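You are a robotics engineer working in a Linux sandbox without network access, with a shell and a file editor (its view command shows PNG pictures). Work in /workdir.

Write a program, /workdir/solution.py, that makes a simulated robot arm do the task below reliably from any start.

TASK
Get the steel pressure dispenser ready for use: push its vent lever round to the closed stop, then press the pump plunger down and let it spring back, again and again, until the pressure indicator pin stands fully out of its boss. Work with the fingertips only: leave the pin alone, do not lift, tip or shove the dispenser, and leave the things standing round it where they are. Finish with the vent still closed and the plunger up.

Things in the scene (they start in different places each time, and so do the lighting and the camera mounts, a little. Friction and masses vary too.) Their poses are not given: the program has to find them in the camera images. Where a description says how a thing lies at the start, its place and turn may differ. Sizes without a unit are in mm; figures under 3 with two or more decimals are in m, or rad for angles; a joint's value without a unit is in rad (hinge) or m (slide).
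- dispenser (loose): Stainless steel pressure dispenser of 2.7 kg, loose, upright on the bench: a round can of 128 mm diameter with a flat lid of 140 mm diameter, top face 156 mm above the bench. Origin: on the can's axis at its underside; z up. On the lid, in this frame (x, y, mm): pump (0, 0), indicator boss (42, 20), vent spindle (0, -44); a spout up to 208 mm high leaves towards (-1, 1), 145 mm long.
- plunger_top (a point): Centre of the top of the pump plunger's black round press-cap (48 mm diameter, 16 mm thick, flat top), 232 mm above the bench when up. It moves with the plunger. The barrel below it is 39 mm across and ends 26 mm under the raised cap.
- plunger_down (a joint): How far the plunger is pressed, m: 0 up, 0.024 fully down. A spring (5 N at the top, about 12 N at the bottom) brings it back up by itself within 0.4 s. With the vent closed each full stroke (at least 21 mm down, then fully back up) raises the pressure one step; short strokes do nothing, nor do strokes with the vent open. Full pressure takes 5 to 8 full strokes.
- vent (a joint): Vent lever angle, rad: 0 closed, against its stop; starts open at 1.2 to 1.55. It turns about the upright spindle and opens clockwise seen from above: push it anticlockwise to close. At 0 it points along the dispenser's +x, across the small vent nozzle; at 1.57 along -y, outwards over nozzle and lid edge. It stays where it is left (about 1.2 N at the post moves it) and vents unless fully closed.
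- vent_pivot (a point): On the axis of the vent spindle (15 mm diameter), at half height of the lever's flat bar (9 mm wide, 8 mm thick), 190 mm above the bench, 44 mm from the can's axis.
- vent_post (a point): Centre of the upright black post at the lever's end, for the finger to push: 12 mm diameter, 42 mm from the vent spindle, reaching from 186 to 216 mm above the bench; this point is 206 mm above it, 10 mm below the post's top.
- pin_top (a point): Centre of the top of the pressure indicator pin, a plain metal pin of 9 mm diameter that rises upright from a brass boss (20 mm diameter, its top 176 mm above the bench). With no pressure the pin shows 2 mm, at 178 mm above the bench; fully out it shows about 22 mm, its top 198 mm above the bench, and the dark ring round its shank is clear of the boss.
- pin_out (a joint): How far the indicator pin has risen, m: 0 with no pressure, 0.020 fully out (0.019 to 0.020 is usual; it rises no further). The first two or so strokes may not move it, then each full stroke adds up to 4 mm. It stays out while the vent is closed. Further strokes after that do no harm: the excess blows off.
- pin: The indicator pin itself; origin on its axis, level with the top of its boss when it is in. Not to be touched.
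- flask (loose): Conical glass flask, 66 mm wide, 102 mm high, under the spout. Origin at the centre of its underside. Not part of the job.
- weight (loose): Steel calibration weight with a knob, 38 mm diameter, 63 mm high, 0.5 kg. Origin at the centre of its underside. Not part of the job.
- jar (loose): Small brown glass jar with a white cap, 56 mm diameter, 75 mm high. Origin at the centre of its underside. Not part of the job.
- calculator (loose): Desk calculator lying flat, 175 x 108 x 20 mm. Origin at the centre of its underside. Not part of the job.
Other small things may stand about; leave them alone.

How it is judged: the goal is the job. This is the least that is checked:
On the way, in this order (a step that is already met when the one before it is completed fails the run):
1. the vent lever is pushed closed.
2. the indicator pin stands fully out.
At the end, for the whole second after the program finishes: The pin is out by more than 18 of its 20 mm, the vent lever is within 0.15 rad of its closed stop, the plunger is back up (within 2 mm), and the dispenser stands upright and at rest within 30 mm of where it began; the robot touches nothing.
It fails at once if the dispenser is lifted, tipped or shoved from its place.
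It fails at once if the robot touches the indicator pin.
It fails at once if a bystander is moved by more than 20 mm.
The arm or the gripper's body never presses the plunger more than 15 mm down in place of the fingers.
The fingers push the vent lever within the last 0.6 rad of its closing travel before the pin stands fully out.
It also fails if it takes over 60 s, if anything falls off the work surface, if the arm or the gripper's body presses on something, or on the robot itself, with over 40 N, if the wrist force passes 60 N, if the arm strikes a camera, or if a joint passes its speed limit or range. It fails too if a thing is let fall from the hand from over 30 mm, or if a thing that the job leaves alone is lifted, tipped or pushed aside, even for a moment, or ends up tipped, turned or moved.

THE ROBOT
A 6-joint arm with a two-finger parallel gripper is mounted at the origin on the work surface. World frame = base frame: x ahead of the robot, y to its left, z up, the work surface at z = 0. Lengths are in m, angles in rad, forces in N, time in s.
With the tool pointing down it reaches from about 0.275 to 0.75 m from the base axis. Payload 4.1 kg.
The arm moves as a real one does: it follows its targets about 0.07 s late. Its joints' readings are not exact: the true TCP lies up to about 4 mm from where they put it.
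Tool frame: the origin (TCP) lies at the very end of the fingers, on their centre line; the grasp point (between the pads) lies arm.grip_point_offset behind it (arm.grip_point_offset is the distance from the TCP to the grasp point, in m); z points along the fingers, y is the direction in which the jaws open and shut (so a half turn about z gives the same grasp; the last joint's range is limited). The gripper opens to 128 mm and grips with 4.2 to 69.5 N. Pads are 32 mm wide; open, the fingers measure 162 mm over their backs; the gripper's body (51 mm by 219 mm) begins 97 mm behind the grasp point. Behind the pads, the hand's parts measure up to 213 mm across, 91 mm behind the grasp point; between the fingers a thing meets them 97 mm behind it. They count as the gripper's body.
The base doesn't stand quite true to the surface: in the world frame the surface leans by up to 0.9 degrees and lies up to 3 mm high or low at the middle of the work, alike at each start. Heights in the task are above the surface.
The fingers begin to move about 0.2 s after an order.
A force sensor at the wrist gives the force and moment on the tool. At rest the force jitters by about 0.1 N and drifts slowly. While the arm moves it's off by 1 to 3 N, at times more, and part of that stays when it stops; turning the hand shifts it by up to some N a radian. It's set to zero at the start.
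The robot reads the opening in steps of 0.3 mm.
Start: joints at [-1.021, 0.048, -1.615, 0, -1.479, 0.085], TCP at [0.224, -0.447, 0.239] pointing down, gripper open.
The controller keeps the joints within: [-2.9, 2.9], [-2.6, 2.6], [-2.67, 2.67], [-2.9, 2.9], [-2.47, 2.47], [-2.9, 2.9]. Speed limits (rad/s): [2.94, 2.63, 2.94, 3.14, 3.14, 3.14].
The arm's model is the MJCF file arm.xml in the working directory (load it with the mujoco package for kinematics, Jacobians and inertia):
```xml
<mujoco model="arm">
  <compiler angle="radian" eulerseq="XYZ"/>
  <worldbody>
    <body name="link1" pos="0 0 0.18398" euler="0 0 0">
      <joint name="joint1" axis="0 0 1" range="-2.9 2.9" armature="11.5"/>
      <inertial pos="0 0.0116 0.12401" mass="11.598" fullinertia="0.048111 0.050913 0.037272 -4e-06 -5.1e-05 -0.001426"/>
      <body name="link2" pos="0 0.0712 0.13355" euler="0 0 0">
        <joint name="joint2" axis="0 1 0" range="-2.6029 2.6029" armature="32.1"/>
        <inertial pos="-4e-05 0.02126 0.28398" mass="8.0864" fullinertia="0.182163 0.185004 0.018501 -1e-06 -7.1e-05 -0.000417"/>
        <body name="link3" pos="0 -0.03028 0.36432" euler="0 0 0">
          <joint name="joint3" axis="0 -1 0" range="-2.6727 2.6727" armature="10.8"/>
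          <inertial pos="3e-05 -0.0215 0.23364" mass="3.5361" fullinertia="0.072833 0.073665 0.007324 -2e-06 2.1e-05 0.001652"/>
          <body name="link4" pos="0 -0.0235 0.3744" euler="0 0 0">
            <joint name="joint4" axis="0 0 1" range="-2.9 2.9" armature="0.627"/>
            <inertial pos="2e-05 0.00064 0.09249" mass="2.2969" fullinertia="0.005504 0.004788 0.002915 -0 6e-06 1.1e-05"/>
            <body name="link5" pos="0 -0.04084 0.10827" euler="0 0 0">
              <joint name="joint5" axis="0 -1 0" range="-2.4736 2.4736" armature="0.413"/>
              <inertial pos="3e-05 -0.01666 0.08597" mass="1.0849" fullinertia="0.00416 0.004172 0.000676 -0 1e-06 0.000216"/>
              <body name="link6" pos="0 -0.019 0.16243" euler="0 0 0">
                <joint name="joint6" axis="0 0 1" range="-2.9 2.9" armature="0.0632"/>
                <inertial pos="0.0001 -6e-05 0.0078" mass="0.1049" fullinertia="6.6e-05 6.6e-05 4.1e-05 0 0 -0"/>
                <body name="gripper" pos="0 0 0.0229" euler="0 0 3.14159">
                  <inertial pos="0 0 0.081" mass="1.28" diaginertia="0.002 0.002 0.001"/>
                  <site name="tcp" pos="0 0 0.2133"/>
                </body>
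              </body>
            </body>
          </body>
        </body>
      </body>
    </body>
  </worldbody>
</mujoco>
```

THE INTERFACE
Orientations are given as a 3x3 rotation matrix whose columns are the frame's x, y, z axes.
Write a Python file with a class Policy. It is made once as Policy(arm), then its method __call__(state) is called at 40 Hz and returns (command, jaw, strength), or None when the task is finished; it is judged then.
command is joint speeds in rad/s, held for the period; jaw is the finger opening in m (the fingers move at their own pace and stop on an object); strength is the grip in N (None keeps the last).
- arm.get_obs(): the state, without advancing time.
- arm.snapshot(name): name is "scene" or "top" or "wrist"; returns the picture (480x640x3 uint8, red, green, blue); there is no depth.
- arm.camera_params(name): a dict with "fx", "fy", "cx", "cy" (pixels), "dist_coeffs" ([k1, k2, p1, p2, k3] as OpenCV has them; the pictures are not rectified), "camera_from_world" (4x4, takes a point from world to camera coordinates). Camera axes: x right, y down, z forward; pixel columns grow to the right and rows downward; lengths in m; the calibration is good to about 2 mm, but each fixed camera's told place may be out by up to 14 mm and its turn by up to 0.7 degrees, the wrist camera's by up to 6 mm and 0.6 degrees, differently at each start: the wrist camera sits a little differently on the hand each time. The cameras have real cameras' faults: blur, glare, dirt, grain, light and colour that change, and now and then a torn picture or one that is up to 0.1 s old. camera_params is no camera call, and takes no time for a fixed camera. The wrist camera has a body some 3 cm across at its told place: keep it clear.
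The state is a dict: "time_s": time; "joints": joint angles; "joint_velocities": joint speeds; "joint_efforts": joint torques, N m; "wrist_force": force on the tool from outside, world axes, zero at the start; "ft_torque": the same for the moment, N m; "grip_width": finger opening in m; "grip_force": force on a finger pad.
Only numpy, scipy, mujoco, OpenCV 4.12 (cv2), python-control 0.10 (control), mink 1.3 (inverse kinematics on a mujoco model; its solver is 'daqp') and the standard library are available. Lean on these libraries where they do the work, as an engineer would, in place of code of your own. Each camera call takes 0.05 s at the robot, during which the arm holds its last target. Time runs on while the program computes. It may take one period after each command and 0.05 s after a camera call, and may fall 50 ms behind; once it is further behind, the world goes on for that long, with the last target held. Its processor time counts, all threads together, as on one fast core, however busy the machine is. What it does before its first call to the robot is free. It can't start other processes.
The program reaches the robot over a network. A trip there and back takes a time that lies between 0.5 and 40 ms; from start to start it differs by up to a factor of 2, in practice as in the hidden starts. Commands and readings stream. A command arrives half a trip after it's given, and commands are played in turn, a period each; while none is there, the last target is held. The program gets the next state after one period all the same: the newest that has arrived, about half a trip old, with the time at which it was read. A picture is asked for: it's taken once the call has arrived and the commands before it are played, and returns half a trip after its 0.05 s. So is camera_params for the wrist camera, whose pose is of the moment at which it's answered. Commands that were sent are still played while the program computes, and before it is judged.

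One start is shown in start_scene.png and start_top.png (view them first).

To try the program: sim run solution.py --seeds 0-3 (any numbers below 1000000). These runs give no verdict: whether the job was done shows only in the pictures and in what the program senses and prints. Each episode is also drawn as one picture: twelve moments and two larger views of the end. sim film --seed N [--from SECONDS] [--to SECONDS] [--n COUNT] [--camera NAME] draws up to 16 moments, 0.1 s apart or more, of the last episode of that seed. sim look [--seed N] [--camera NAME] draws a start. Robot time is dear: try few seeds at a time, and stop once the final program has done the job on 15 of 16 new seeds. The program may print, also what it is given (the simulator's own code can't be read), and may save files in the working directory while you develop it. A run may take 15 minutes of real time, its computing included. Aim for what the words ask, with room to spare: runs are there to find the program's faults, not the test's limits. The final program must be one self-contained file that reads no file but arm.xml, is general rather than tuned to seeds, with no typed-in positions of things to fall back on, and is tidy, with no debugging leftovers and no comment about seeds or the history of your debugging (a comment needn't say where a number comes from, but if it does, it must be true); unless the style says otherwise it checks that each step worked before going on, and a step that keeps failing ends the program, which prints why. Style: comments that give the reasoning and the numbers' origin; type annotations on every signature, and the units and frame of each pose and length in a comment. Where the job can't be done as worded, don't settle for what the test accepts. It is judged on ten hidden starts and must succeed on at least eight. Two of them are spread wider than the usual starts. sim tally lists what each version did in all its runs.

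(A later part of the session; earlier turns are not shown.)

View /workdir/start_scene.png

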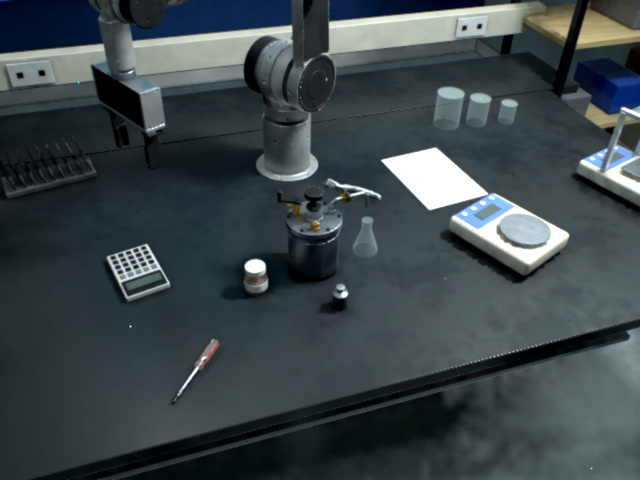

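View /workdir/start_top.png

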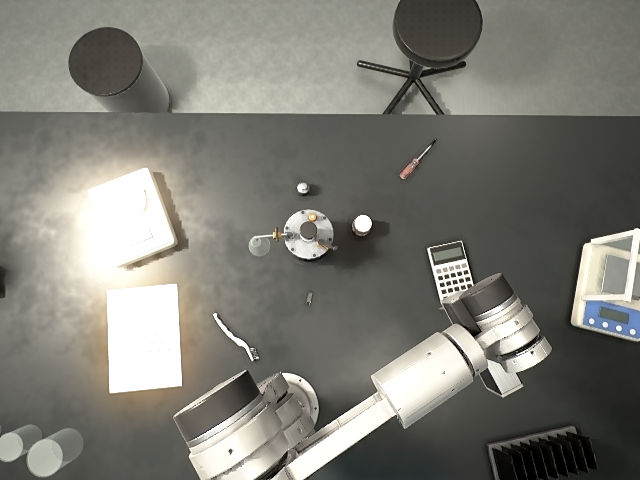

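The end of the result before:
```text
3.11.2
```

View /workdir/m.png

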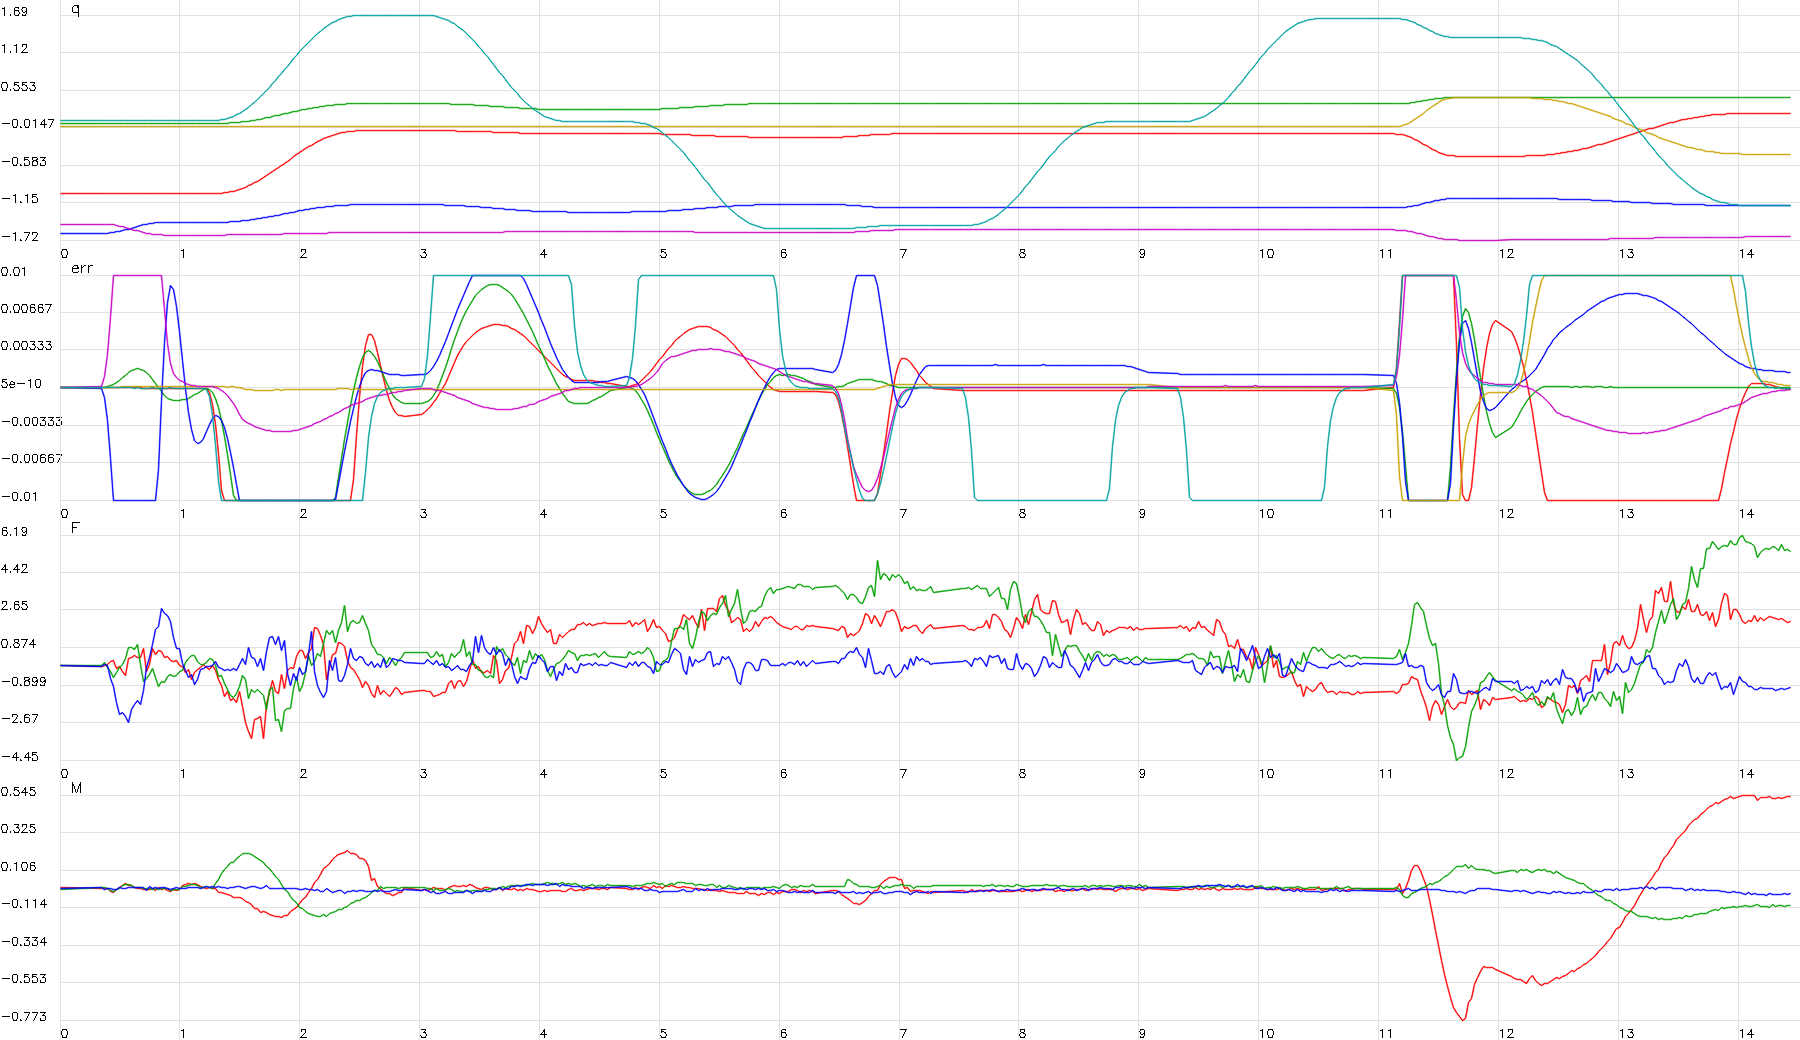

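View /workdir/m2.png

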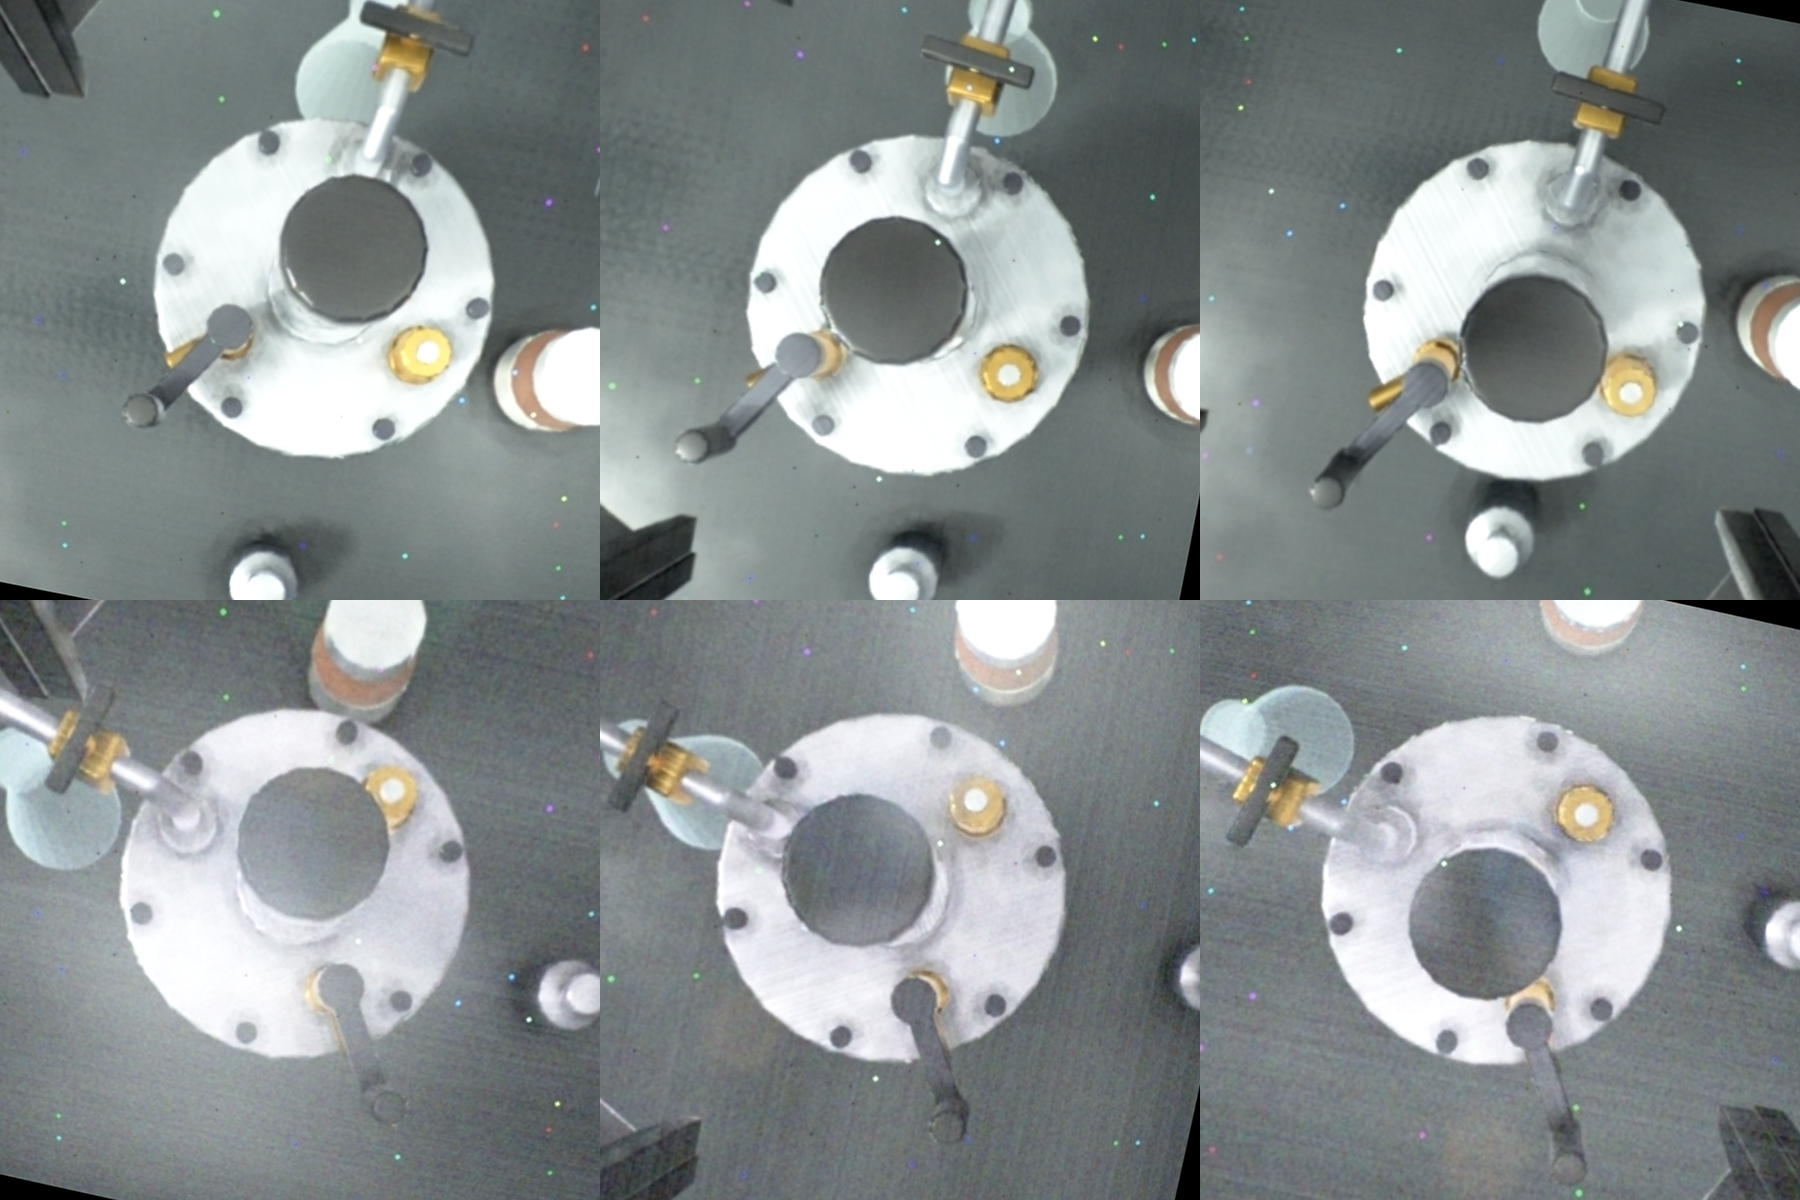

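```bash
cd /workdir; cat > fit0.py <<'E'
import pickle,numpy as np,cv2,glob
from scipy.optimize import least_squares
from scipy.spatial.transform import Rotation as Rot
np.set_printoptions(precision=4,suppress=True,linewidth=160)
def proj(P,T,p):
    c=P@T[:3,:3].T+T[:3,3]; n=c[...,:2]/c[...,2:]; n=n*(1+p['dist_coeffs'][0]*(n**2).sum(-1,keepdims=True))
    return n*[p['fx'],p['fy']]+[p['cx'],p['cy']]
def circ(c,r,n):
    a=np.arange(n)*2*np.pi/n; N=np.c_[np.cos(a),np.sin(a),0*a]; return np.array(c)+r*N,N
def model(s):
    rs,zs,a0,rr,zh,rl,rc,rh=s
    parts=[(*circ((0,0,.156),rl,72),-1),(*circ((0,0,.232),rc,36),1),(*circ((0,-.044,zh),rh,16),1),(*circ((.042,.02,.176),.01,16),1),(*circ((.042,.02,.178),.0045,16),-1)]
    for k in range(6): parts.append((*circ((rs*np.cos(a0+k*np.pi/3),rs*np.sin(a0+k*np.pi/3),zs),rr,12),1))
    return np.vstack([p[0] for p in parts]),np.vstack([p[1] for p in parts]),np.concatenate([[p[2]]*len(p[0]) for p in parts])
def place(P,x): return Rot.from_euler('z',x[3]).apply(P)+x[:3]
S0=np.array([.062,.158,-.07,.004,.196,.07,.024,.0075])
for f,yaw in [('data/p1_597_-110.pkl',-64),('data/p1_480_-101.pkl',15),('data/p1_651_-104.pkl',28)]:
    c,v,l=pickle.load(open(f,'rb')); V=[x for x in v if x['name']=='wrist']; V=[V[i] for i in (1,2,3,7,8)]
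    X=np.r_[c,np.radians(yaw),np.zeros(6),S0]
    if yaw==-64: X[:2]+=[.011,0]
    if yaw==15: X[:2]+=[0,.004]
    if yaw==28: X[:2]+=[0,.0]
    def cam(x,X):
        D=np.eye(4);D[:3,:3]=Rot.from_rotvec(X[7:10]).as_matrix();D[:3,3]=X[4:7]; return D@x['par']['camera_from_world']
    for w in (16,12,8,6,4,3,3,2):
        obs=[]
        for x in V:
            g=cv2.GaussianBlur(cv2.medianBlur(x['ims'][0],3)[...,2].astype('f4'),(0,0),.8)
            P,N,s=model(X[10:]); u=proj(place(P,X),cam(x,X),x['par']); t=proj(place(P+1e-3*np.cross([0,0,1],N),X),cam(x,X),x['par'])-u
            n=np.c_[-t[:,1],t[:,0]]; n/=np.linalg.norm(n,axis=1)[:,None]
            o=np.arange(-w,w+.01,.25); q=(u[:,None]+o[None,:,None]*n[:,None]).astype('f4')
            pr=np.gradient(cv2.remap(g,q,None,cv2.INTER_CUBIC),axis=1)*s[:,None]; k=pr.argmax(1); ok=(k>0)&(k<len(o)-1)&(pr.max(1)>2)
            obs.append((u+o[k][:,None]*n,n,ok))
        def r(X):
            P,_,_=model(X[10:]); return np.concatenate([((proj(place(P,X),cam(x,X),x['par'])-q)*n).sum(1)[ok] for x,(q,n,ok) in zip(V,obs)]+[X[4:7]/.004,X[7:10]/.007,(X[10:]-S0)/(.01 if w<5 else 1e-5)/[1,1,10,1,1,1,1,1]])
        R=least_squares(r,X,loss='cauchy',f_scale=max(w/6,.5),x_scale=.001); X=R.x
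    print(f,X[:4],X[4:10],X[10:],np.median(np.abs(R.fun)))
    out=[]
    for x in V:
        P,_,_=model(X[10:]);u=proj(place(P,X),cam(x,X),x['par']); o=u[:72].mean(0).astype(int)-125+[0,15]
        im=cv2.resize(np.ascontiguousarray(x['ims'][0][o[1]:o[1]+250,o[0]:o[0]+250,::-1]),None,fx=1.6,fy=1.6,interpolation=cv2.INTER_CUBIC)
        for a in (u-o+.5)*1.6-.5: cv2.circle(im,tuple(np.round(a).astype(int).tolist()),1,(0,0,255),-1)
        out.append(im)
    cv2.imwrite(f'o{yaw}.png',np.hstack(out))
cv2.imwrite('m.png',np.vstack([cv2.imread(f'o{y}.png') for y in (-64,15,28)]))
E
python fit0.py
```

View /workdir/m.png

```text
data/p1_597_-110.pkl [ 0.6094 -0.1094 -0.     -1.0608] [ 0.0019 -0.0003  0.008  -0.0131 -0.0003  0.0251] [ 0.0625  0.1591 -0.1028  0.0044  0.1956  0.0697  0.0236  0.0084] 0.4957686465366544
data/p1_480_-101.pkl [ 0.4785 -0.0958  0.0026  0.2962] [ 0.003  -0.0046  0.002  -0.0175 -0.0073  0.0005] [ 0.0626  0.1594 -0.0938  0.0043  0.1964  0.0698  0.0232  0.0081] 0.4930034870304819
data/p1_651_-104.pkl [ 0.6385 -0.1046  0.0003  0.4843] [ 0.0012 -0.0025  0.0019 -0.0184 -0.0048 -0.0002] [ 0.0621  0.1593 -0.1031  0.0042  0.1959  0.0694  0.0236  0.0077] 0.5336803799141406
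```

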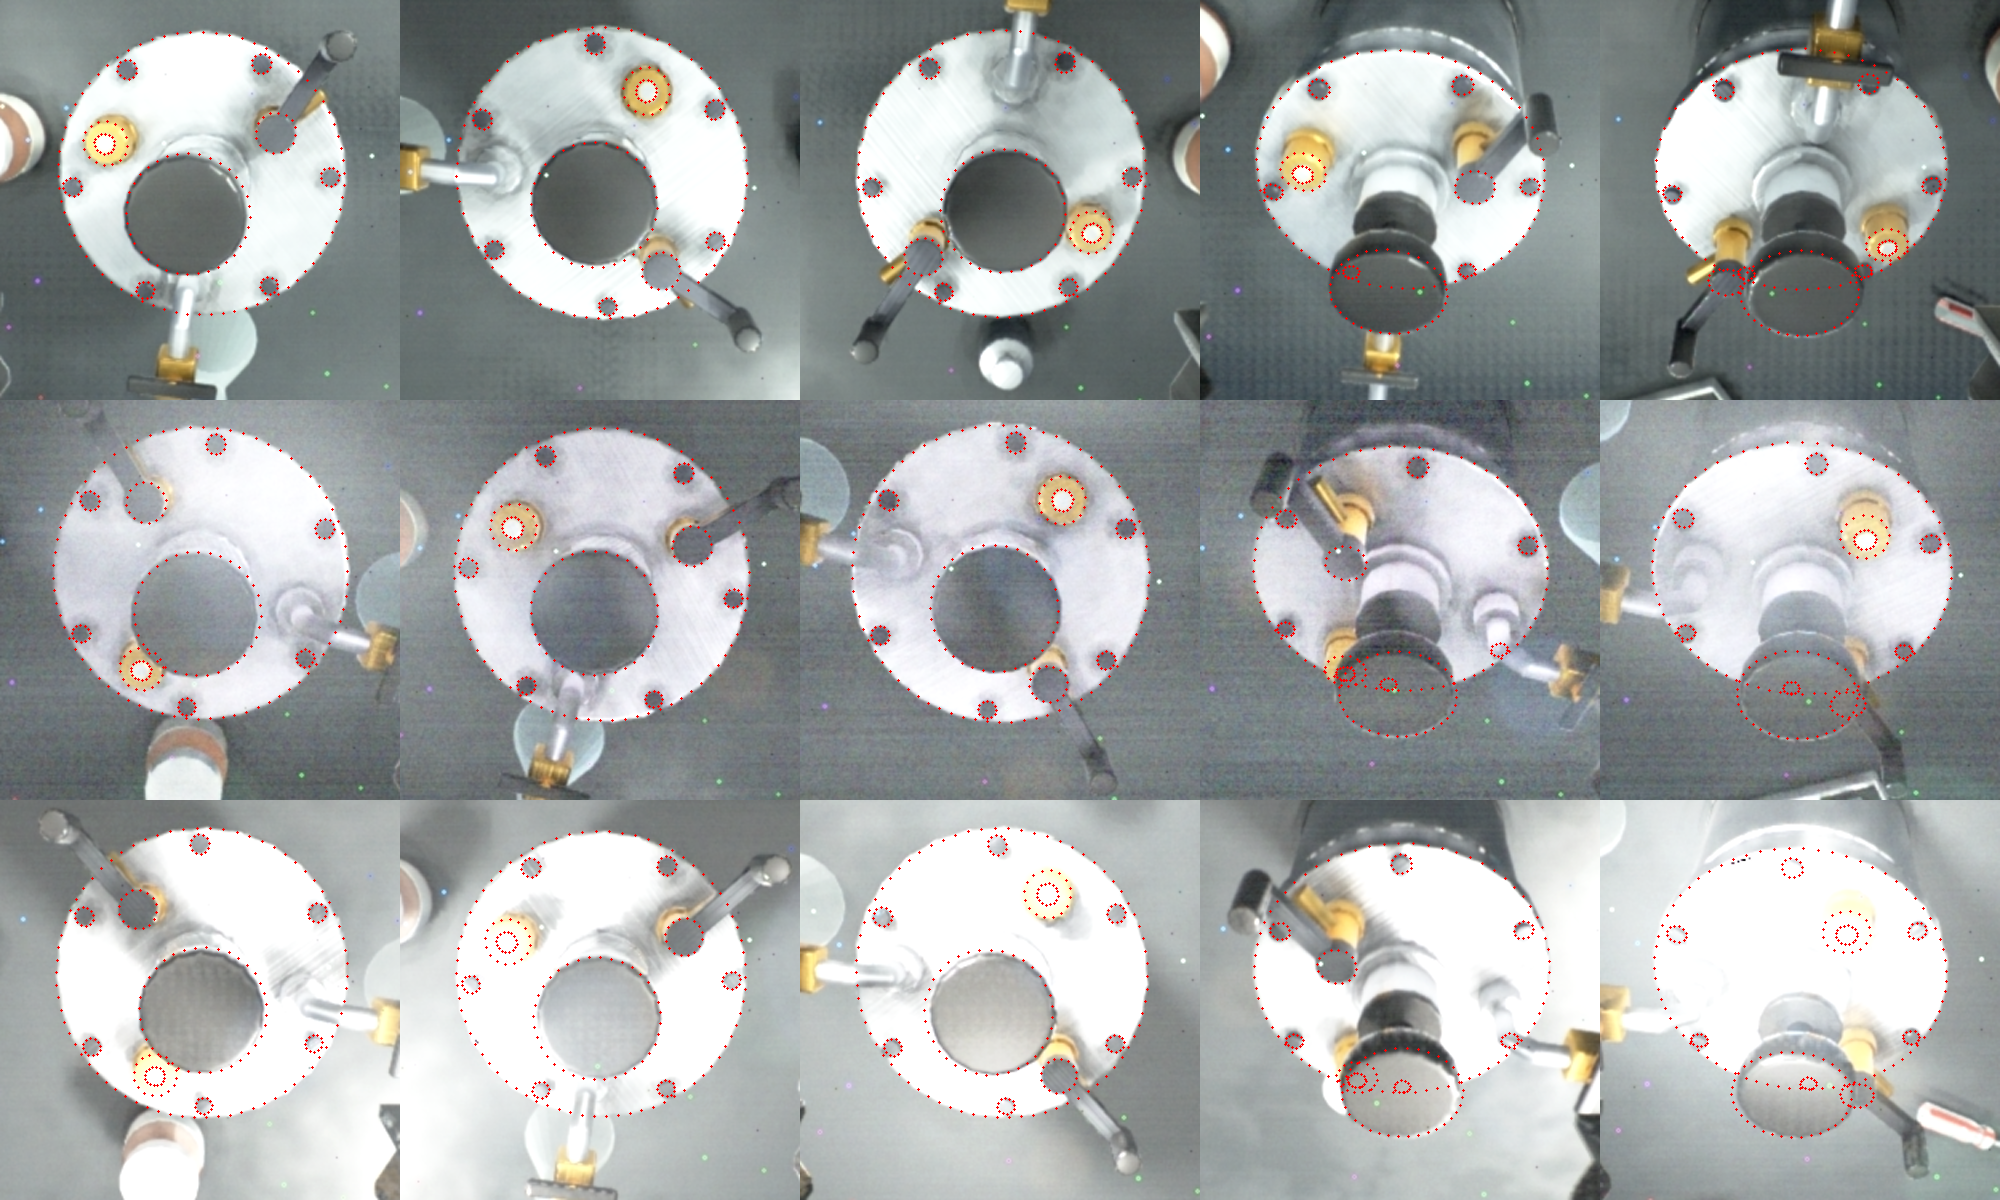

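```bash
cd /workdir; cat > solution.py <<'E'
"""Close the pressure dispenser's vent, then pump until its indicator pin is out."""
from __future__ import annotations

from dataclasses import dataclass
from typing import Any, Callable, Generator

import cv2
import mink
import mujoco
import numpy as np
from scipy.optimize import least_squares
from scipy.spatial.transform import Rotation

Array = np.ndarray
Steps = Generator[Array, None, Any]

cv2.setNumThreads(1)
PERIOD = 0.025
UP = np.array([0.0, 0.0, 1.0])

LID_RADIUS, LID_Z = 0.070, 0.156
CAP_RADIUS, CAP_Z = 0.024, 0.232
STROKE = 0.024
BOSS_TOP, BOSS_RADIUS = np.array([0.042, 0.020, 0.176]), 0.010
PIN_RADIUS = 0.0045
SPINDLE = np.array([0.0, -0.044, 0.0])
LEVER_LENGTH, BAR_TOP_Z, BAR_HALF_WIDTH = 0.042, 0.194, 0.0045
POST_RADIUS, POST_TOP_Z = 0.006, 0.216
HUB_RADIUS, HUB_Z = 0.008, 0.196
SCREW_RADIUS = 0.0043
SCREWS = np.array([[0.0625 * np.cos(a), 0.0625 * np.sin(a), 0.159] for a in np.arange(6) * np.pi / 3 - 0.1])
VALVE = np.array([-0.059, 0.059, 0.197])

JAW_OPEN, JAW_SHUT, GRIP = 0.128, 0.0, 40.0
FINGER_THICKNESS = 0.017
CLEAR_Z = 0.26
PUSH_Z = 0.203
SURVEY_Z = 0.29
JOINT_SPEEDS = np.array([1.2, 0.9, 1.1, 1.6, 1.6, 2.2])
SENSOR_TO_TIP = 0.21


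class Failure(Exception):
    """A step did not work; the message says why."""


def heading_vector(angle: float) -> Array:
    return np.array([np.cos(angle), np.sin(angle), 0.0])


def azimuth(point: Array) -> float:
    return float(np.arctan2(point[1], point[0]))


def wrap(angle: float) -> float:
    return (angle + np.pi) % (2 * np.pi) - np.pi


def smooth_step(u: float) -> float:
    return u ** 3 * (10 - 15 * u + 6 * u * u)


def lever_direction(angle: float) -> Array:
    return heading_vector(-angle)


class Picture:
    def __init__(self, frames: list[Array], params: dict[str, Any]) -> None:
        merged = np.median(frames, axis=0).astype(np.float32)
        despeckled = cv2.medianBlur(merged, 3)
        self.rgb = merged
        self.grey = cv2.cvtColor(despeckled, cv2.COLOR_RGB2GRAY)
        self.blue = cv2.GaussianBlur(despeckled[..., 2], (0, 0), 0.8)
        self.yellow = despeckled[..., :2].mean(axis=2) - despeckled[..., 2]
        self.matrix = np.array([[params["fx"], 0, params["cx"]], [0, params["fy"], params["cy"]], [0, 0, 1.0]])
        self.distortion = np.asarray(params["dist_coeffs"], float)
        self.camera_from_world = np.asarray(params["camera_from_world"], float)

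    def project(self, points: Array, mount: Array = np.zeros(6)) -> Array:
        seen = points.reshape(-1, 3) @ self.camera_from_world[:3, :3].T + self.camera_from_world[:3, 3]
        pixels, _ = cv2.projectPoints(seen, mount[3:].copy(), mount[:3].copy(), self.matrix, self.distortion)
        return pixels.reshape(*points.shape[:-1], 2)


def sample(channel: Array, pixels: Array) -> Array:
    return cv2.remap(channel, pixels.astype(np.float32), None, cv2.INTER_LINEAR, borderMode=cv2.BORDER_REPLICATE)


@dataclass
class Estimate:
    values: Array

    @property
    def origin(self) -> Array:
        return self.values[:3]

    @property
    def yaw(self) -> float:
        return float(self.values[3])

    @property
    def mount(self) -> Array:
        return self.values[6:]

    def to_world(self, points: Array) -> Array:
        turn = Rotation.from_euler("zxy", self.values[3:6]).as_matrix()
        return points @ turn.T + self.origin

    def to_pixels(self, picture: Picture, points: Array) -> Array:
        return picture.project(self.to_world(points), self.mount)


def circle_response(picture: Picture, xs: Array, ys: Array, z: float, radius: float) -> tuple[Array, Array]:
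    cell = xs[1] - xs[0]
    coarse = np.stack(np.meshgrid(xs, ys, [z]), axis=-1)[:, :, 0]
    flat = cv2.GaussianBlur(sample(picture.grey, picture.project(coarse)), (0, 0), 1.0)
    gradient = cv2.Sobel(flat, cv2.CV_32F, 1, 0) + 1j * cv2.Sobel(flat, cv2.CV_32F, 0, 1)
    gradient /= np.abs(gradient) + 2 * np.median(np.abs(gradient)) + 1e-3
    span = np.arange(-int(radius / cell) - 4, int(radius / cell) + 5)
    offset = span[None] + 1j * span[:, None]
    ring = np.exp(-0.5 * ((np.abs(offset) - radius / cell) / 0.8) ** 2)
    kernel = ring / ring.sum() * np.exp(1j * np.angle(offset))
    return cv2.filter2D(gradient.real, -1, kernel.real) + cv2.filter2D(gradient.imag, -1, kernel.imag)


def find_axes(picture: Picture, xs: Array, ys: Array, count: int) -> list[tuple[Array, float]]:
    lid = -circle_response(picture, xs, ys, LID_Z, LID_RADIUS)
    cap = cv2.dilate(circle_response(picture, xs, ys, CAP_Z, CAP_RADIUS), np.ones((3, 3)))
    score = lid + cap
    found = []
    for _ in range(count):
        _, best, _, (column, row) = cv2.minMaxLoc(score)
        found.append((np.array([xs[column], ys[row], 0.0]), best))
        cv2.circle(score, (column, row), int(LID_RADIUS / (xs[1] - xs[0])), -2.0, -1)
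    return found


def circle(centre: Array, radius: float, count: int) -> Array:
    angles = np.arange(count) * 2 * np.pi / count
    return centre + radius * np.stack([np.cos(angles), np.sin(angles), np.zeros(count)], axis=1)


def outline(circles: list[tuple[Array, float, int, int]]) -> tuple[Array, Array]:
    points = np.vstack([circle(centre, radius, count) for centre, radius, count, _ in circles])
    along = np.vstack([sign * np.cross(UP, circle(np.zeros(3), 0.001, count)) for _, _, count, sign in circles])
    return points, points + along


ROUND_PARTS = [(LID_Z * UP, LID_RADIUS, 60, -1), (CAP_Z * UP, CAP_RADIUS, 30, 1)]
FITTINGS = [(SPINDLE + HUB_Z * UP, HUB_RADIUS, 12, 1), (BOSS_TOP, BOSS_RADIUS, 12, 1)] + [
    (screw, SCREW_RADIUS, 10, 1) for screw in SCREWS]
PRIOR = np.array([0.02, 0.02, 0.004, 0.1, 0.008, 0.008, 0.004, 0.004, 0.004, 0.007, 0.007, 0.007])


def find_edges(picture: Picture, estimate: Estimate, edges: tuple[Array, Array], reach: float) -> tuple[Array, Array, Array]:
    pixels = estimate.to_pixels(picture, edges[0])
    tangent = estimate.to_pixels(picture, edges[1]) - pixels
    normal = tangent[:, ::-1] * [-1, 1] / np.linalg.norm(tangent, axis=1, keepdims=True)
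    steps = np.arange(-reach, reach + 0.1, 0.25)
    profiles = sample(picture.blue, pixels[:, None] + steps[:, None] * normal[:, None])
    slope = cv2.GaussianBlur(np.gradient(profiles, steps, axis=1).astype(np.float32), (7, 1), 0)
    best = slope.argmax(axis=1)
    found = (best > 0) & (best < len(steps) - 1) & (slope.max(axis=1) > 2.0)
    return pixels + steps[best, None] * normal, normal, found


def fit_edges(pictures: list[Picture], start: Estimate, circles: list, reaches: tuple[float, ...]) -> tuple[Estimate, float]:
    edges = outline(circles)
    estimate, share = start, 0.0
    for reach in reaches:
        matches = [find_edges(picture, estimate, edges, reach) for picture in pictures]

        def misfit(scaled: Array) -> Array:
            trial = Estimate(start.values + scaled * PRIOR)
            gaps = [((trial.to_pixels(picture, edges[0]) - pixels) * normal).sum(axis=1)[found]
                    for picture, (pixels, normal, found) in zip(pictures, matches)]
            return np.concatenate(gaps + [scaled])

        def loss(squares: Array) -> Array:
            width = max(reach / 4, 0.7) ** 2
            t = 1 + squares / width
            rho = np.array([width * np.log(t), 1 / t, -1 / (width * t * t)])
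            rho[:, -len(PRIOR):] = [squares[-len(PRIOR):], np.ones(len(PRIOR)), np.zeros(len(PRIOR))]
            return rho

        result = least_squares(misfit, (estimate.values - start.values) / PRIOR, loss=loss, max_nfev=8)
        estimate = Estimate(start.values + result.x * PRIOR)
        share = np.sum(np.abs(result.fun[:-len(PRIOR)]) < 1.2) / (len(pictures) * len(edges[0]))
    return estimate, float(share)


def find_yaw(pictures: list[Picture], estimate: Estimate) -> tuple[float, float]:
    turns = np.radians(np.arange(360))
    spin = Rotation.from_euler("z", turns[:, None]).as_matrix()
    cues = [("grey", -1, circle(SPINDLE + HUB_Z * UP, 0.004, 8)),
            ("grey", -1, np.vstack([circle(screw, 0.002, 4) for screw in SCREWS])),
            ("yellow", 1, circle(BOSS_TOP, 0.007, 8)),
            ("yellow", 1, circle(VALVE, 0.004, 8))]
    score = np.zeros(len(turns))
    for channel, sign, points in cues:
        spun = np.einsum("tij,pj->tpi", spin, points)
        trace = sum(sample(getattr(picture, channel), estimate.to_pixels(picture, spun)).mean(axis=1) for picture in pictures)
        score += sign * (trace - trace.mean()) / (trace.std() + 1e-3)
    best = turns[score.argmax()]
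    return wrap(estimate.yaw + best), float(score.max() - score[np.abs(wrap(turns - best)) > 0.4].max())


def lever_angle(picture: Picture, estimate: Estimate) -> tuple[float, float]:
    angles = np.arange(-0.3, 1.7, 0.01)
    along = np.stack([lever_direction(angle) for angle in angles])[:, None]
    across = np.cross(UP, along)
    middle = SPINDLE + BAR_TOP_Z * UP + np.linspace(0.013, 0.034, 15)[:, None] * along

    def shade(offset: float) -> Array:
        return sample(picture.blue, estimate.to_pixels(picture, middle + offset * across))

    contrast = sum(shade(side * (BAR_HALF_WIDTH + 0.0015)) - shade(side * (BAR_HALF_WIDTH - 0.0015)) for side in (-1, 1)).mean(axis=1) / 2
    return float(angles[contrast.argmax()]), float(contrast.max())


def hand_rotation(position: Array, heading: float, tilt: float = 0.0) -> Array:
    lean = np.arcsin(np.clip((np.hypot(*position[:2]) - 0.72) / 0.4, 0.0, 0.5)) if tilt == 0 else 0.0
    outward = Rotation.from_rotvec(lean * heading_vector(azimuth(position) - np.pi / 2))
    return (outward * Rotation.from_euler("ZXY", [heading, np.pi, -tilt])).as_matrix()


class Kinematics:
    def __init__(self) -> None:
        self.configuration = mink.Configuration(mujoco.MjModel.from_xml_path("arm.xml"))
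        self.task = mink.FrameTask("tcp", "site", position_cost=1.0, orientation_cost=0.3)
        self.limits = [mink.ConfigurationLimit(self.configuration.model, min_distance_from_limits=0.1)]

    def forward(self, joints: Array) -> Array:
        self.configuration.update(joints)
        return self.configuration.get_transform_frame_to_world("tcp", "site").as_matrix()

    def inverse(self, position: Array, rotation: Array, guess: Array) -> Array:
        self.configuration.update(guess)
        self.task.set_target(mink.SE3.from_rotation_and_translation(mink.SO3.from_matrix(rotation), position))
        for _ in range(40):
            if np.linalg.norm(self.task.compute_error(self.configuration)) < 2e-5:
                return self.configuration.q
            step = mink.solve_ik(self.configuration, [self.task], 1.0, "daqp", 1e-6, limits=self.limits)
            self.configuration.integrate_inplace(step, min(1.0, 0.3 / (np.abs(step).max() + 1e-9)))
        raise Failure(f"the arm cannot reach {np.round(position, 3)}")

    def solve(self, position: Array, heading: float, tilt: float = 0.0) -> Array:
        base = azimuth(position)
        guess = np.array([base, 0.3, -1.3, 0.0, -1.55, np.clip(wrap(base - heading), -2.7, 2.7)])
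        return self.inverse(position, hand_rotation(position, heading, tilt), guess)


class Policy:
    def __init__(self, arm: Any) -> None:
        self.arm = arm
        self.kinematics = Kinematics()
        self.state = arm.get_obs()
        self.target = np.array(self.state["joints"], float)
        self.heading = azimuth(self.kinematics.forward(self.target)[:3, 0])
        self.jaw = JAW_OPEN
        self.steps = self.job()

    def __call__(self, state: dict[str, Any]) -> tuple[Array, float, float] | None:
        self.state = state
        target = next(self.steps, None)
        if target is None:
            return None
        speeds = (target - self.target) / PERIOD
        self.target = target
        return speeds, self.jaw, GRIP

    def aimed_tip(self) -> Array:
        return self.kinematics.forward(self.target)[:3, 3]

    def tip(self) -> Array:
        return self.kinematics.forward(np.asarray(self.state["joints"]))[:3, 3]

    def load(self) -> Array:
        moment = self.state["ft_torque"]
        return np.array([-moment[1] / SENSOR_TO_TIP, moment[0] / SENSOR_TO_TIP, self.state["wrist_force"][2]])

    def hold(self, seconds: float) -> Steps:
        loads = []
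        for _ in range(round(seconds / PERIOD)):
            yield self.target
            loads.append(self.load())
        return np.mean(loads[-4:], axis=0)

    def swing(self, position: Array, heading: float, tilt: float = 0.0) -> Steps:
        start, goal = self.target, self.kinematics.solve(position, heading, tilt)
        travel = np.abs(goal - start)
        seconds = max(0.5, (1.875 * travel / JOINT_SPEEDS).max(), np.sqrt(5.77 * travel[:3].max() / 2.5))
        count = int(np.ceil(seconds / PERIOD))
        for tick in range(1, count + 1):
            yield start + (goal - start) * smooth_step(tick / count)
        self.heading = heading

    def follow(self, path: Callable[[float], tuple[Array, float]], seconds: float, stop: Callable[[], bool] | None = None, eased: bool = True) -> Steps:
        count = max(1, round(seconds / PERIOD))
        for tick in range(1, count + 1):
            if stop is not None and stop():
                return True
            position, self.heading = path(smooth_step(tick / count) if eased else tick / count)
            yield self.kinematics.inverse(position, hand_rotation(position, self.heading), self.target)
        return False

    def line(self, goal: Array, seconds: float, stop: Callable[[], bool] | None = None, eased: bool = True) -> Steps:
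        start, heading = self.aimed_tip(), self.heading
        return (yield from self.follow(lambda u: (start + u * (goal - start), heading), seconds, stop, eased))

    def picture(self, camera: str) -> Picture:
        frames = [self.arm.snapshot(camera) for _ in range(3)]
        return Picture(frames, self.arm.camera_params(camera))

    def look_down(self, point: Array, heading: float) -> Steps:
        position = point - 0.06 * heading_vector(heading)
        position[2] = SURVEY_Z
        yield from self.swing(position, heading)
        yield from self.hold(0.4)
        return self.picture("wrist")

    def locate(self) -> Steps:
        candidates = find_axes(self.picture("top"), np.arange(0.25, 0.85, 0.003), np.arange(-0.5, 0.5, 0.003), 3)
        yield from self.swing(self.aimed_tip() * [1, 1, 0] + SURVEY_Z * UP, self.heading)
        for axis, rough in candidates:
            first = yield from self.look_down(axis, azimuth(axis) - np.pi / 2)
            window = np.arange(-0.13, 0.13, 0.002)
            (axis, score), = find_axes(first, axis[0] + window, axis[1] + window, 1)
            print("axis", axis, rough, score)
            if score < 0.6:
                continue
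            pictures = [first]
            for turn in (0.0, np.pi / 2):
                pictures.append((yield from self.look_down(axis, azimuth(axis) + turn)))
            estimate, share = fit_edges(pictures, Estimate(np.r_[axis, np.zeros(9)]), ROUND_PARTS, (20, 10, 5))
            estimate.values[3], lead = find_yaw(pictures, estimate)
            estimate, share = fit_edges(pictures, estimate, ROUND_PARTS + FITTINGS, (5, 3))
            print("estimate", np.round(estimate.values, 4), share, lead, [lever_angle(p, estimate) for p in pictures])
            if share > 0.4 and lead > 1.5:
                return estimate
        raise Failure("the dispenser was not found")

    def touch_cap(self, estimate: Estimate) -> Steps:
        top = estimate.to_world(CAP_Z * UP)
        self.jaw = JAW_SHUT
        yield from self.swing(top + (CLEAR_Z - CAP_Z) * UP, self.push_heading(estimate, 1.8))
        while self.state["grip_width"] > 0.002:
            yield self.target
        yield from self.line(top + 0.012 * UP, 0.5)
        rest = yield from self.hold(0.25)
        touched = yield from self.line(top - 0.012 * UP, 0.024 / 0.012, lambda: self.load()[2] - rest[2] > 3.0, eased=False)
        if not touched:
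            raise Failure("the fingers did not meet the plunger's cap")
        offset = self.tip()[2] - top[2]
        print("cap offset", offset)
        yield from self.line(top + (CLEAR_Z - CAP_Z) * UP, 0.6)
        return offset

    def push_heading(self, estimate: Estimate, angle: float) -> float:
        flip = np.pi if abs(wrap(estimate.yaw - 0.85 - azimuth(estimate.origin))) > np.pi / 2 else 0.0
        return estimate.yaw - angle + flip

    def close_vent(self, estimate: Estimate, offset: float) -> Steps:
        def pose(angle: float) -> tuple[Array, float]:
            along = lever_direction(angle)
            point = SPINDLE + LEVER_LENGTH * along - (POST_RADIUS + FINGER_THICKNESS) * np.cross(UP, along) + PUSH_Z * UP
            return estimate.to_world(point) + offset * UP, self.push_heading(estimate, angle)

        def arc(start: float, end: float) -> Callable[[float], tuple[Array, float]]:
            return lambda u: pose(start + u * (end - start))

        behind, heading = pose(1.8)
        yield from self.swing(behind + (CLEAR_Z - PUSH_Z) * UP, heading)
        rest = yield from self.hold(0.2)
        if (yield from self.line(behind, 1.2, lambda: self.load()[2] - rest[2] > 5.0)):
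            raise Failure("the fingers met something on the way down behind the lever")
        rest = yield from self.hold(0.25)

        def resisted(limit: float) -> Callable[[], bool]:
            return lambda: np.linalg.norm((self.load() - rest)[:2]) > limit

        if (yield from self.follow(arc(1.8, 0.18), 2.6, resisted(5.0))):
            raise Failure("the lever jammed")
        stopped = yield from self.follow(arc(0.18, -0.2), 0.38 / 0.1, resisted(3.5), eased=False)
        yield from self.hold(0.2)
        angle = -wrap(self.heading - self.push_heading(estimate, 0.0))
        print("stopped", stopped, angle, self.load() - rest)
        yield from self.follow(arc(angle, angle + 0.15), 0.5)
        yield from self.line(self.aimed_tip() + (CLEAR_Z - PUSH_Z) * UP, 0.7)
        return stopped

    def pump(self, estimate: Estimate, offset: float, strokes: int) -> Steps:
        top = estimate.to_world(CAP_Z * UP) + offset * UP
        yield from self.swing(top + (CLEAR_Z - CAP_Z) * UP, self.heading)
        yield from self.line(top + 0.004 * UP, 0.6)
        rest = yield from self.hold(0.25)
        yield from self.line(top - 0.018 * UP, 0.8)
        met = yield from self.line(top - 0.030 * UP, 0.012 / 0.006, lambda: self.load()[2] - rest[2] > 17.0, eased=False)
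        bottom = self.tip()
        print("bottom", met, top[2] - bottom[2], top[2] - self.aimed_tip()[2])
        yield from self.hold(0.2)
        for _ in range(strokes - 1):
            yield from self.line(top + 0.004 * UP, 0.55)
            yield from self.hold(0.2)
            yield from self.line(np.r_[top[:2], bottom[2] + 0.0005], 0.7)
            yield from self.hold(0.15)
        yield from self.line(top + (CLEAR_Z - CAP_Z) * UP, 0.9)

    def job(self) -> Steps:
        try:
            estimate = yield from self.locate()
            offset = yield from self.touch_cap(estimate)
            yield from self.close_vent(estimate, offset)
            yield from self.pump(estimate, offset, 8)
            yield from self.explore(estimate)
        except Failure as failure:
            print(f"Stopped: {failure}")
E
cat > hooks.py <<'E'

import pickle as _pk, time as _tm
_Base = Policy
class Policy(_Base):
    def __init__(s, arm):
        s.log=[]; s.pics=[]; s.extra={}; super().__init__(arm)
    def picture(s, camera):
        frames=[s.arm.snapshot(camera) for _ in range(3)]; par=s.arm.camera_params(camera)
        s.pics.append((camera,s.state['time_s'],frames,par)); return Picture(frames,par)
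    def locate(s):
        e=yield from super().locate(); s.extra['est']=e.values.copy(); return e
    def __call__(s, st):
        r=super().__call__(st)
        s.log.append(np.r_[st['time_s'],s.aimed_tip(),s.tip(),st['wrist_force'],st['ft_torque'],st['grip_width'],st['joints']])
        if r is None:
            e=s.extra.get('est',np.zeros(3)); n=f'data/r_{e[0]*1000:.0f}_{e[1]*1000:.0f}.pkl'; print(n)
            _pk.dump((s.extra,s.pics,np.array(s.log)),open(n,'wb'))
        return r
E
cat > explore.py <<'E'
    def explore(s, e):
        s.jaw=JAW_OPEN
        pin=e.to_world(BOSS_TOP+0.01*UP); az=azimuth(e.origin)
        yield from s.look_down(e.to_world(np.array([.02,-.02,0])), s.heading)
        sd=np.sign(wrap(e.yaw+0.44-az))
        for side,rel,tilt in [(sd,1.5,.7),(sd,2.1,.7),(sd,2.1,.35),(-sd,2.1,.35),(-sd,2.1,.7),(-sd,1.5,.7)]:
            h=az+side*rel; R=hand_rotation(pin,h,tilt); ray=R@[-.2595,0,.9657]; cam=R@[.081,.011,-.1934]
            d=(.27+cam[2]-pin[2])/-ray[2]; p=pin-d*ray-cam
            try: s.kinematics.solve(p,h,tilt)
            except Failure as f: print(f); continue
            if rel==2.1 and tilt==.35 and side!=sd: yield from s.swing(e.origin+.32*UP,az)
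            yield from s.swing(p,h,tilt); yield from s.hold(.4); s.picture('wrist')
E
cat solution.py hooks.py explore.py > dev.py
python - <<'E'
import pickle,numpy as np,time
from solution import *
np.set_printoptions(precision=4,suppress=True,linewidth=160)
for f in ['data/p1_597_-110.pkl','data/p1_480_-101.pkl','data/p1_651_-104.pkl']:
    c,v,l=pickle.load(open(f,'rb')); t=time.process_time()
    top=[Picture(x['ims'],x['par']) for x in v if x['name']=='top'][0]
    print(find_axes(top, np.arange(0.25, 0.85, 0.003), np.arange(-0.5, 0.5, 0.003), 3),time.process_time()-t)
    P=[Picture(x['ims'],x['par']) for x in v if x['name']=='wrist'][1:4]; t=time.process_time()
    w=np.arange(-0.13, 0.13, 0.002); (a,s),=find_axes(P[0],c[0]+w,c[1]+w,1); print(a,s,time.process_time()-t)
    e,sh=fit_edges(P, Estimate(np.r_[a, np.zeros(9)]), ROUND_PARTS, (20, 10, 5)); print(e.values,sh,time.process_time()-t)
    e.values[3],lead=find_yaw(P,e); print(e.yaw,lead)
    e,sh=fit_edges(P,e,ROUND_PARTS+FITTINGS,(5,3)); print(e.values,sh,time.process_time()-t,[lever_angle(p,e) for p in P])
k=Kinematics()
for r in (.4,.55,.7,.8): print(k.solve(np.array([r,0,.29]),1.57),k.solve(np.array([r,0,.2]),-2.3))
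E
```

```text
[(array([ 0.595, -0.11 ,  0.   ]), 1.6164394617080688), (array([ 0.676, -0.083,  0.   ]), 0.8162426352500916), (array([ 0.811, -0.374,  0.   ]), 0.6786216497421265)] 0.6985197589999999
[ 0.607 -0.104  0.   ] 1.6024901866912842 0.07942238999999951
[ 0.6065 -0.1091 -0.0048  0.0075  0.0029  0.017   0.0005  0.0026  0.0057 -0.0062  0.006   0.0016] 0.9222222222222223 0.4839241080000001
-1.0920421427758047 13.740392661653459
[ 0.6068 -0.109  -0.0045 -1.0868  0.0034  0.0163  0.0005  0.0024  0.0053 -0.0067  0.0065  0.0019] 0.8754789272030651 0.7877964959999995 [(1.2700000000000014, 34.8304328918457), (0.11000000000000038, 15.850447654724121), (0.22000000000000047, 26.86716079711914)]
[(array([ 0.478, -0.101,  0.   ]), 1.6664375066757202), (array([0.496, 0.412, 0.   ]), 0.7066166400909424), (array([ 0.496, -0.014,  0.   ]), 0.5597606897354126)] 0.8393088180000001
[ 0.478 -0.095  0.   ] 1.5369094610214233 0.07643487300000018
[ 0.4756 -0.0946 -0.0008 -0.0003  0.0061  0.0164  0.0019 -0.0004  0.0006 -0.0061 -0.004  -0.0011] 0.8777777777777778 0.5304824640000003
0.29639275987968006 14.852107390761375
[ 0.4754 -0.0944 -0.0003  0.3002  0.0083  0.0188  0.0014  0.0001  0.     -0.0048 -0.0026 -0.0003] 0.8390804597701149 0.9251502269999996 [(0.5700000000000007, 17.75014305114746), (1.5300000000000016, 23.907373428344727), (0.10000000000000037, 13.884706497192383)]
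[(array([ 0.649, -0.104,  0.   ]), 1.7471892833709717), (array([ 0.667, -0.023,  0.   ]), 0.9446670413017273), (array([0.532, 0.391, 0.   ]), 0.7721749544143677)] 0.48851505100000026
[ 0.639 -0.102  0.   ] 1.4799854755401611 0.07954777700000015
[ 0.6356 -0.1033 -0.0026 -0.0052  0.0055  0.0161  0.0025  0.0012  0.0031 -0.0078 -0.0089 -0.0026] 0.8333333333333334 0.487078232
0.4660438306351993 12.208765722811222
[ 0.6357 -0.1038 -0.0022  0.4793  0.0048  0.0163  0.0027  0.0014  0.0029 -0.007  -0.0096 -0.0025] 0.7490421455938697 0.9007280899999994 [(0.5700000000000007, 23.49532699584961), (0.42000000000000065, 19.307336807250977), (1.2200000000000013, 20.34075355529785)]
[ 0.1062 -0.2345 -1.7705 -0.     -1.6055 -1.4637] [ 0.1063 -0.219  -1.9448  0.     -1.4158  2.4063]
[ 0.0772  0.1818 -1.3625 -0.     -1.5973 -1.4928] [ 0.0772  0.1982 -1.5309 -0.     -1.4125  2.3772]
[ 0.0606  0.6597 -0.7379 -0.     -1.7441 -1.5094] [ 0.0606  0.6353 -0.9606 -0.     -1.5456  2.3606]
[ 0.0589  0.7397 -0.6367 -0.0118 -1.5642 -1.5122] [ 0.0589  0.706  -0.875  -0.012  -1.3596  2.3603]
```

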